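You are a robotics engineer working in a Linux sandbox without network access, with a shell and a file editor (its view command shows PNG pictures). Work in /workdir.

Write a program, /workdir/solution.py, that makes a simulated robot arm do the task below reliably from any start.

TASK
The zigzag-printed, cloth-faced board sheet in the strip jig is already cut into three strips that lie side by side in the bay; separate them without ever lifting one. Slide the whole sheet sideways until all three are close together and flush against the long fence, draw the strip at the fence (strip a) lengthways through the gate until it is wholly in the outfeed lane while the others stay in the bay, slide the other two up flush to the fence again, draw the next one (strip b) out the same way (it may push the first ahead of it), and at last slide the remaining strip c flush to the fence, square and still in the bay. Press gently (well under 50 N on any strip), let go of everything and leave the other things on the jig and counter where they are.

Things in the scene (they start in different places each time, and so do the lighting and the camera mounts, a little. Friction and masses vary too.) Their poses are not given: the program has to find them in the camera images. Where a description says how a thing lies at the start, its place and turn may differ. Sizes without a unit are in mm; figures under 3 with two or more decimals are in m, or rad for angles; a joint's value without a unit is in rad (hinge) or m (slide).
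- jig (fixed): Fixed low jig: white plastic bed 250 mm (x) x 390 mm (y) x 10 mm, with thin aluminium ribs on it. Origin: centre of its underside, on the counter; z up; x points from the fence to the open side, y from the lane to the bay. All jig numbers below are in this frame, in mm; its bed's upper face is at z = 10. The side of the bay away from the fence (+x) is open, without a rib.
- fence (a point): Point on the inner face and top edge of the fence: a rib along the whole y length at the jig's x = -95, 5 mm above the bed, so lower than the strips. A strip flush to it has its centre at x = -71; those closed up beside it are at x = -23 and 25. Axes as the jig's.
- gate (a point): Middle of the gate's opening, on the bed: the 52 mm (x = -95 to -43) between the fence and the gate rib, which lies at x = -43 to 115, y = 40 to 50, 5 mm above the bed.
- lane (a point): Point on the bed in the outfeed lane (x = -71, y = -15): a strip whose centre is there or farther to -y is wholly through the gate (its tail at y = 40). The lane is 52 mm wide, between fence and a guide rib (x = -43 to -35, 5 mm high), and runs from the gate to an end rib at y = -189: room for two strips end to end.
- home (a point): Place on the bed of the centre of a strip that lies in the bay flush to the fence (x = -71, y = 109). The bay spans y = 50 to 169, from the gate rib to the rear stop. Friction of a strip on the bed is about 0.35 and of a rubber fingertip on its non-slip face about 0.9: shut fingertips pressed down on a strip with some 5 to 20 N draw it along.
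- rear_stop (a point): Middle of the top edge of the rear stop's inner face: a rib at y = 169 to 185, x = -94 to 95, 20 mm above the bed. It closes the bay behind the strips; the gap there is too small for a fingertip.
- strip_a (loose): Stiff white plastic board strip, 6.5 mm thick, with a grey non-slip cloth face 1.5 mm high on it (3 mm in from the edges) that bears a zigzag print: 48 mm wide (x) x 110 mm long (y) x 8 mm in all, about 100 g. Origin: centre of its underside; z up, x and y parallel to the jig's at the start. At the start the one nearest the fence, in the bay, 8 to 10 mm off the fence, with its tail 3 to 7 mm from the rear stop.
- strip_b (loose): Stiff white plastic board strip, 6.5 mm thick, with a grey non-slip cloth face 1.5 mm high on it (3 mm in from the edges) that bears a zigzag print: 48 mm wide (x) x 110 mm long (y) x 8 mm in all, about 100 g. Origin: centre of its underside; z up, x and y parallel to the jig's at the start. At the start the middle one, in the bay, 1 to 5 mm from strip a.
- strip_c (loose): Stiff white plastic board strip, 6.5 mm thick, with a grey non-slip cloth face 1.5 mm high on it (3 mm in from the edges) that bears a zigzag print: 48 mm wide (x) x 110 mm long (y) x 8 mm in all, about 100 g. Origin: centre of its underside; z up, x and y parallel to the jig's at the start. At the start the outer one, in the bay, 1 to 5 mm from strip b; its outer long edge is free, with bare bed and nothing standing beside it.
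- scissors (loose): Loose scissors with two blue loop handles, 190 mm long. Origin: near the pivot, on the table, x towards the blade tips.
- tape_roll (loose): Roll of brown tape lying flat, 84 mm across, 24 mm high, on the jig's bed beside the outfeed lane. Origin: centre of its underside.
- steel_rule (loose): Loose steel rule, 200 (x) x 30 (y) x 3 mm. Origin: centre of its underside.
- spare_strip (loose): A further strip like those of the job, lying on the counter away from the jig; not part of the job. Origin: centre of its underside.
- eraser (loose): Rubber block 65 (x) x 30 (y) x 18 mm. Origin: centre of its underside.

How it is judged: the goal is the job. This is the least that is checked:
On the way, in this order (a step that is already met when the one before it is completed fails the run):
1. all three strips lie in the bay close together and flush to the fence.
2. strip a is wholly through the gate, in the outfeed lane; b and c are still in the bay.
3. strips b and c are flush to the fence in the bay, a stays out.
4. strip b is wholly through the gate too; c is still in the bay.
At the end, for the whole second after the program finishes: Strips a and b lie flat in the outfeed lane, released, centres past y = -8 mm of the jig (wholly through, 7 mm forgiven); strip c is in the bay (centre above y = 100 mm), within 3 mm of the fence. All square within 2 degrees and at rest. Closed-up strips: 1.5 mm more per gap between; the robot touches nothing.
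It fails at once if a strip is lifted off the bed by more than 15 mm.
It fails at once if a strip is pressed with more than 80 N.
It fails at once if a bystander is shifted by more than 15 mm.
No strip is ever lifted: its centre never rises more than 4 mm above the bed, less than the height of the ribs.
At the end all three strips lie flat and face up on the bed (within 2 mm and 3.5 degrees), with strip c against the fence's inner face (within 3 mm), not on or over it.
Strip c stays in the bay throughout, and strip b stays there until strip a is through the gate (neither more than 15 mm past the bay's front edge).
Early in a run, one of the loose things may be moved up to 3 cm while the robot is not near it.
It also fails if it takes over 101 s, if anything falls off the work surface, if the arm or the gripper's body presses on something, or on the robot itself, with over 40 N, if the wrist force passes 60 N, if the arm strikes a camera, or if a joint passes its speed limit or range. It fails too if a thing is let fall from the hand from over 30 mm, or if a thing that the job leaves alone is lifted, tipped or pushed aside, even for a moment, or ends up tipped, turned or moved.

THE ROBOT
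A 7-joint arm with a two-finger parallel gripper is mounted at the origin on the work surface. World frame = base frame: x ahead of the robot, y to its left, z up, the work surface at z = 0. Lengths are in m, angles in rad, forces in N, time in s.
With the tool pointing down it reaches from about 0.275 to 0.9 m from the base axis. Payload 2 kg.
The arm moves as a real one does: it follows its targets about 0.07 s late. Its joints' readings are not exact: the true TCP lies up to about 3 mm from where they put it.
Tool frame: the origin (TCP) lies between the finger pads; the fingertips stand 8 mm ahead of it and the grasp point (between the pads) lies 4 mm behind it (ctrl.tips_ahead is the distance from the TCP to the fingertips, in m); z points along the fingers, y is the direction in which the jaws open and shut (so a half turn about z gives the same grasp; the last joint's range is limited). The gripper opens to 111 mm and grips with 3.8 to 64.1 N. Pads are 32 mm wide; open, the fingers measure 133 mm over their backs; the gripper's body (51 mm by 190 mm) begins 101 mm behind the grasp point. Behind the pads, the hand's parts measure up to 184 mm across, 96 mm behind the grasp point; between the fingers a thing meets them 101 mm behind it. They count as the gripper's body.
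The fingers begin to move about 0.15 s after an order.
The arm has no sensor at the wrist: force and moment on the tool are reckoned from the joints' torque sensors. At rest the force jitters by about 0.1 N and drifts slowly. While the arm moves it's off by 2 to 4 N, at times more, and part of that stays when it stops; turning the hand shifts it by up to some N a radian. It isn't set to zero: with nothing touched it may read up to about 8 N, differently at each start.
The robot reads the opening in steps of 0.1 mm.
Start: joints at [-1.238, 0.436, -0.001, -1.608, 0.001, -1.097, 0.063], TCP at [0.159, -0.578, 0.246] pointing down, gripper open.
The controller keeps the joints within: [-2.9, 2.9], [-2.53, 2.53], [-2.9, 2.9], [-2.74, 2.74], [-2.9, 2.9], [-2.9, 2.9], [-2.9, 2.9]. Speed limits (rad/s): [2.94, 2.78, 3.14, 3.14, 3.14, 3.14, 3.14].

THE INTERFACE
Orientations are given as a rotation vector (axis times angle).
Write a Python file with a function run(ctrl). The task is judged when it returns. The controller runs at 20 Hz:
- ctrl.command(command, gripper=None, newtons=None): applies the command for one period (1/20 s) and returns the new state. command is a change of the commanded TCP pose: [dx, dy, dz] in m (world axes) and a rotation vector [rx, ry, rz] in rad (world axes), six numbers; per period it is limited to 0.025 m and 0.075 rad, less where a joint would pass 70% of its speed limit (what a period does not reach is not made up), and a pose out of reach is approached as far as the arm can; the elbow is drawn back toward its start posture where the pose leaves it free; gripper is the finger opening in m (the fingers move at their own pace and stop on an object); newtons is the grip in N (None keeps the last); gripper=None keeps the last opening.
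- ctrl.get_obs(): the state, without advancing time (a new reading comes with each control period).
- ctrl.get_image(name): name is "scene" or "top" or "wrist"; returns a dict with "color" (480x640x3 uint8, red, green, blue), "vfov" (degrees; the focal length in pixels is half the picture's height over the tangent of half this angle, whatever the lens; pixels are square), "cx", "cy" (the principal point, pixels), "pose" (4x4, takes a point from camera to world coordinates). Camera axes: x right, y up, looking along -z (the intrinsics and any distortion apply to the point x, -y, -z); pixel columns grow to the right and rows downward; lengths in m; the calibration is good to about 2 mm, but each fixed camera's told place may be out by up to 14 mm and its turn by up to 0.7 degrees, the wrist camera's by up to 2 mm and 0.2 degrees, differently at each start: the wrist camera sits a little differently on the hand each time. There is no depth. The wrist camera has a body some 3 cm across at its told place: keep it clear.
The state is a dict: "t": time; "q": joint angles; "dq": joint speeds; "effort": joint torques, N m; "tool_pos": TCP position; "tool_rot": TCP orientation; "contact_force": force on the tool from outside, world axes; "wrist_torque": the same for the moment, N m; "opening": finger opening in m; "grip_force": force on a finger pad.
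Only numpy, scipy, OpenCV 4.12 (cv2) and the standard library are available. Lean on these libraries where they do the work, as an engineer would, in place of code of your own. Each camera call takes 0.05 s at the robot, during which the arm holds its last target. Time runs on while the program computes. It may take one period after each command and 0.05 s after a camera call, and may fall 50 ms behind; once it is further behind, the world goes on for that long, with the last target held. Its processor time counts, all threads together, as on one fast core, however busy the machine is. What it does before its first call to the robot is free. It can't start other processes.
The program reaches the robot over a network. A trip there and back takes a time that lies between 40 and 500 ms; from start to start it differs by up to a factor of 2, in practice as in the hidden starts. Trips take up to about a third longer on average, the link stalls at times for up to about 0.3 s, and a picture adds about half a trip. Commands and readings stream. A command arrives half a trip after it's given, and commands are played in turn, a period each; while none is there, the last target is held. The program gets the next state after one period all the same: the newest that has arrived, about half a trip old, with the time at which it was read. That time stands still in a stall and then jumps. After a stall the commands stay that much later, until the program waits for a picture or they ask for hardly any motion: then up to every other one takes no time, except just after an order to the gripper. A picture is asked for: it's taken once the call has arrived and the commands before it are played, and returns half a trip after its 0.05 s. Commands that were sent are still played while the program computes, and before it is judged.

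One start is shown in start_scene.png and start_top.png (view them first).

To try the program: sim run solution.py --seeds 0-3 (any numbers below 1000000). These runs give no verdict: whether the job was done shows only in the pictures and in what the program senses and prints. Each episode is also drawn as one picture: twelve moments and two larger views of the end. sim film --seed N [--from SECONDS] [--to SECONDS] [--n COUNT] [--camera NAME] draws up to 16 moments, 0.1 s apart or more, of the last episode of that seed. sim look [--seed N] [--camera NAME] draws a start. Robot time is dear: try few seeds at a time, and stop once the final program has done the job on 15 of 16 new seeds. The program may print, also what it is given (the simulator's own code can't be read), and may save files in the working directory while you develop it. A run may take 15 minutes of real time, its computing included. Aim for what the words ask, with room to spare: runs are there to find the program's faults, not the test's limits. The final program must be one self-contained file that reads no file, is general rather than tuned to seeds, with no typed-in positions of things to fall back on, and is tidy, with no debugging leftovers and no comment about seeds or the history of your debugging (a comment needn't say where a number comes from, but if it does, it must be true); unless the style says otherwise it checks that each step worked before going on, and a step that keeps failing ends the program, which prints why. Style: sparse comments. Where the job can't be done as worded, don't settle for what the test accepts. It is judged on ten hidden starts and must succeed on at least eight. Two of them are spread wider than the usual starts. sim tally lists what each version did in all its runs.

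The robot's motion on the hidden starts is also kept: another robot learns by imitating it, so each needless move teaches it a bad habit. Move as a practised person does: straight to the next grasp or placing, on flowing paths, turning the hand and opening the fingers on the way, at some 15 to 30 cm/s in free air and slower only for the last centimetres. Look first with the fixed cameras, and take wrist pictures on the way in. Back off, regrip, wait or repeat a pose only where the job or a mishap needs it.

View /workdir/start_scene.png

View /workdir/start_top.png

```bash
cd /workdir; ls -la; sim --help; sim run --help; sim look --help; sim film --help; nproc; python3 -V
```

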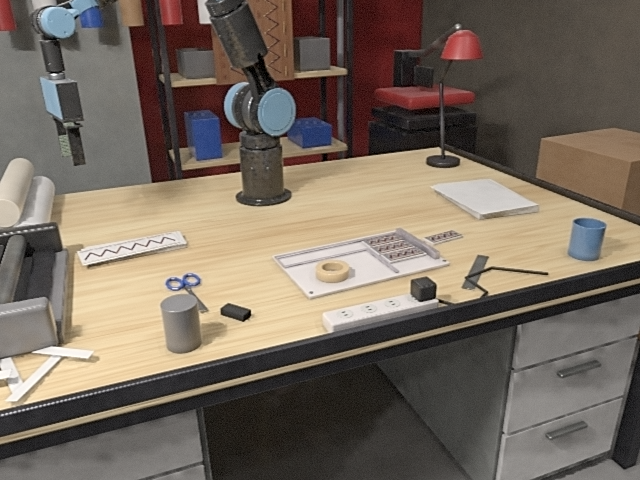

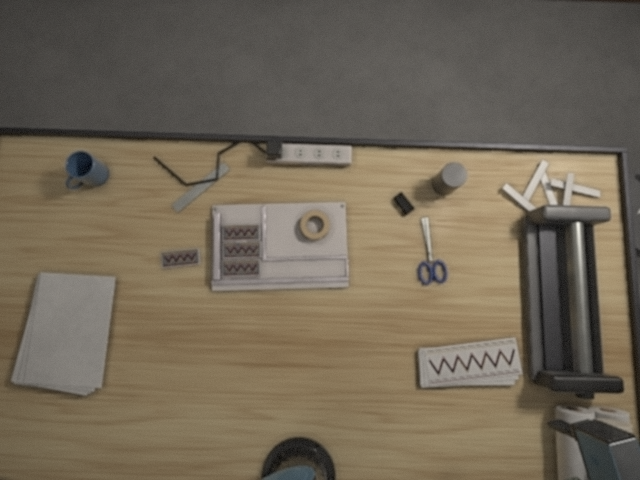

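```text
total 860
drwxr-xr-x  3 agent agent   4096 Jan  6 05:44 .
drwxr-xr-x 23 root  root    4096 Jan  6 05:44 ..
drwxr-xr-x  2 agent agent   4096 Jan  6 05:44 pics
-rw-r--r--  1 agent agent 479421 Jan  1  1970 start_scene.png
-rw-r--r--  1 agent agent 380964 Jan  1  1970 start_top.png
usage: sim [-h] {run,look,film,tally} ...

positional arguments:
  {run,look,film,tally}

options:
  -h, --help            show this help message and exit
usage: sim run [-h] [--seeds SEEDS] [--film] program

positional arguments:
  program

options:
  -h, --help     show this help message and exit
  --seeds SEEDS
  --film
usage: sim look [-h] [--seed SEED] [--camera CAMERA]

options:
  -h, --help       show this help message and exit
  --seed SEED
  --camera CAMERA
usage: sim film [-h] [--seed SEED] [--from START] [--to STOP] [--n N]
                [--camera CAMERA]

options:
  -h, --help       show this help message and exit
  --seed SEED
  --from START
  --to STOP
  --n N
  --camera CAMERA
4
Python 3.13.15
```

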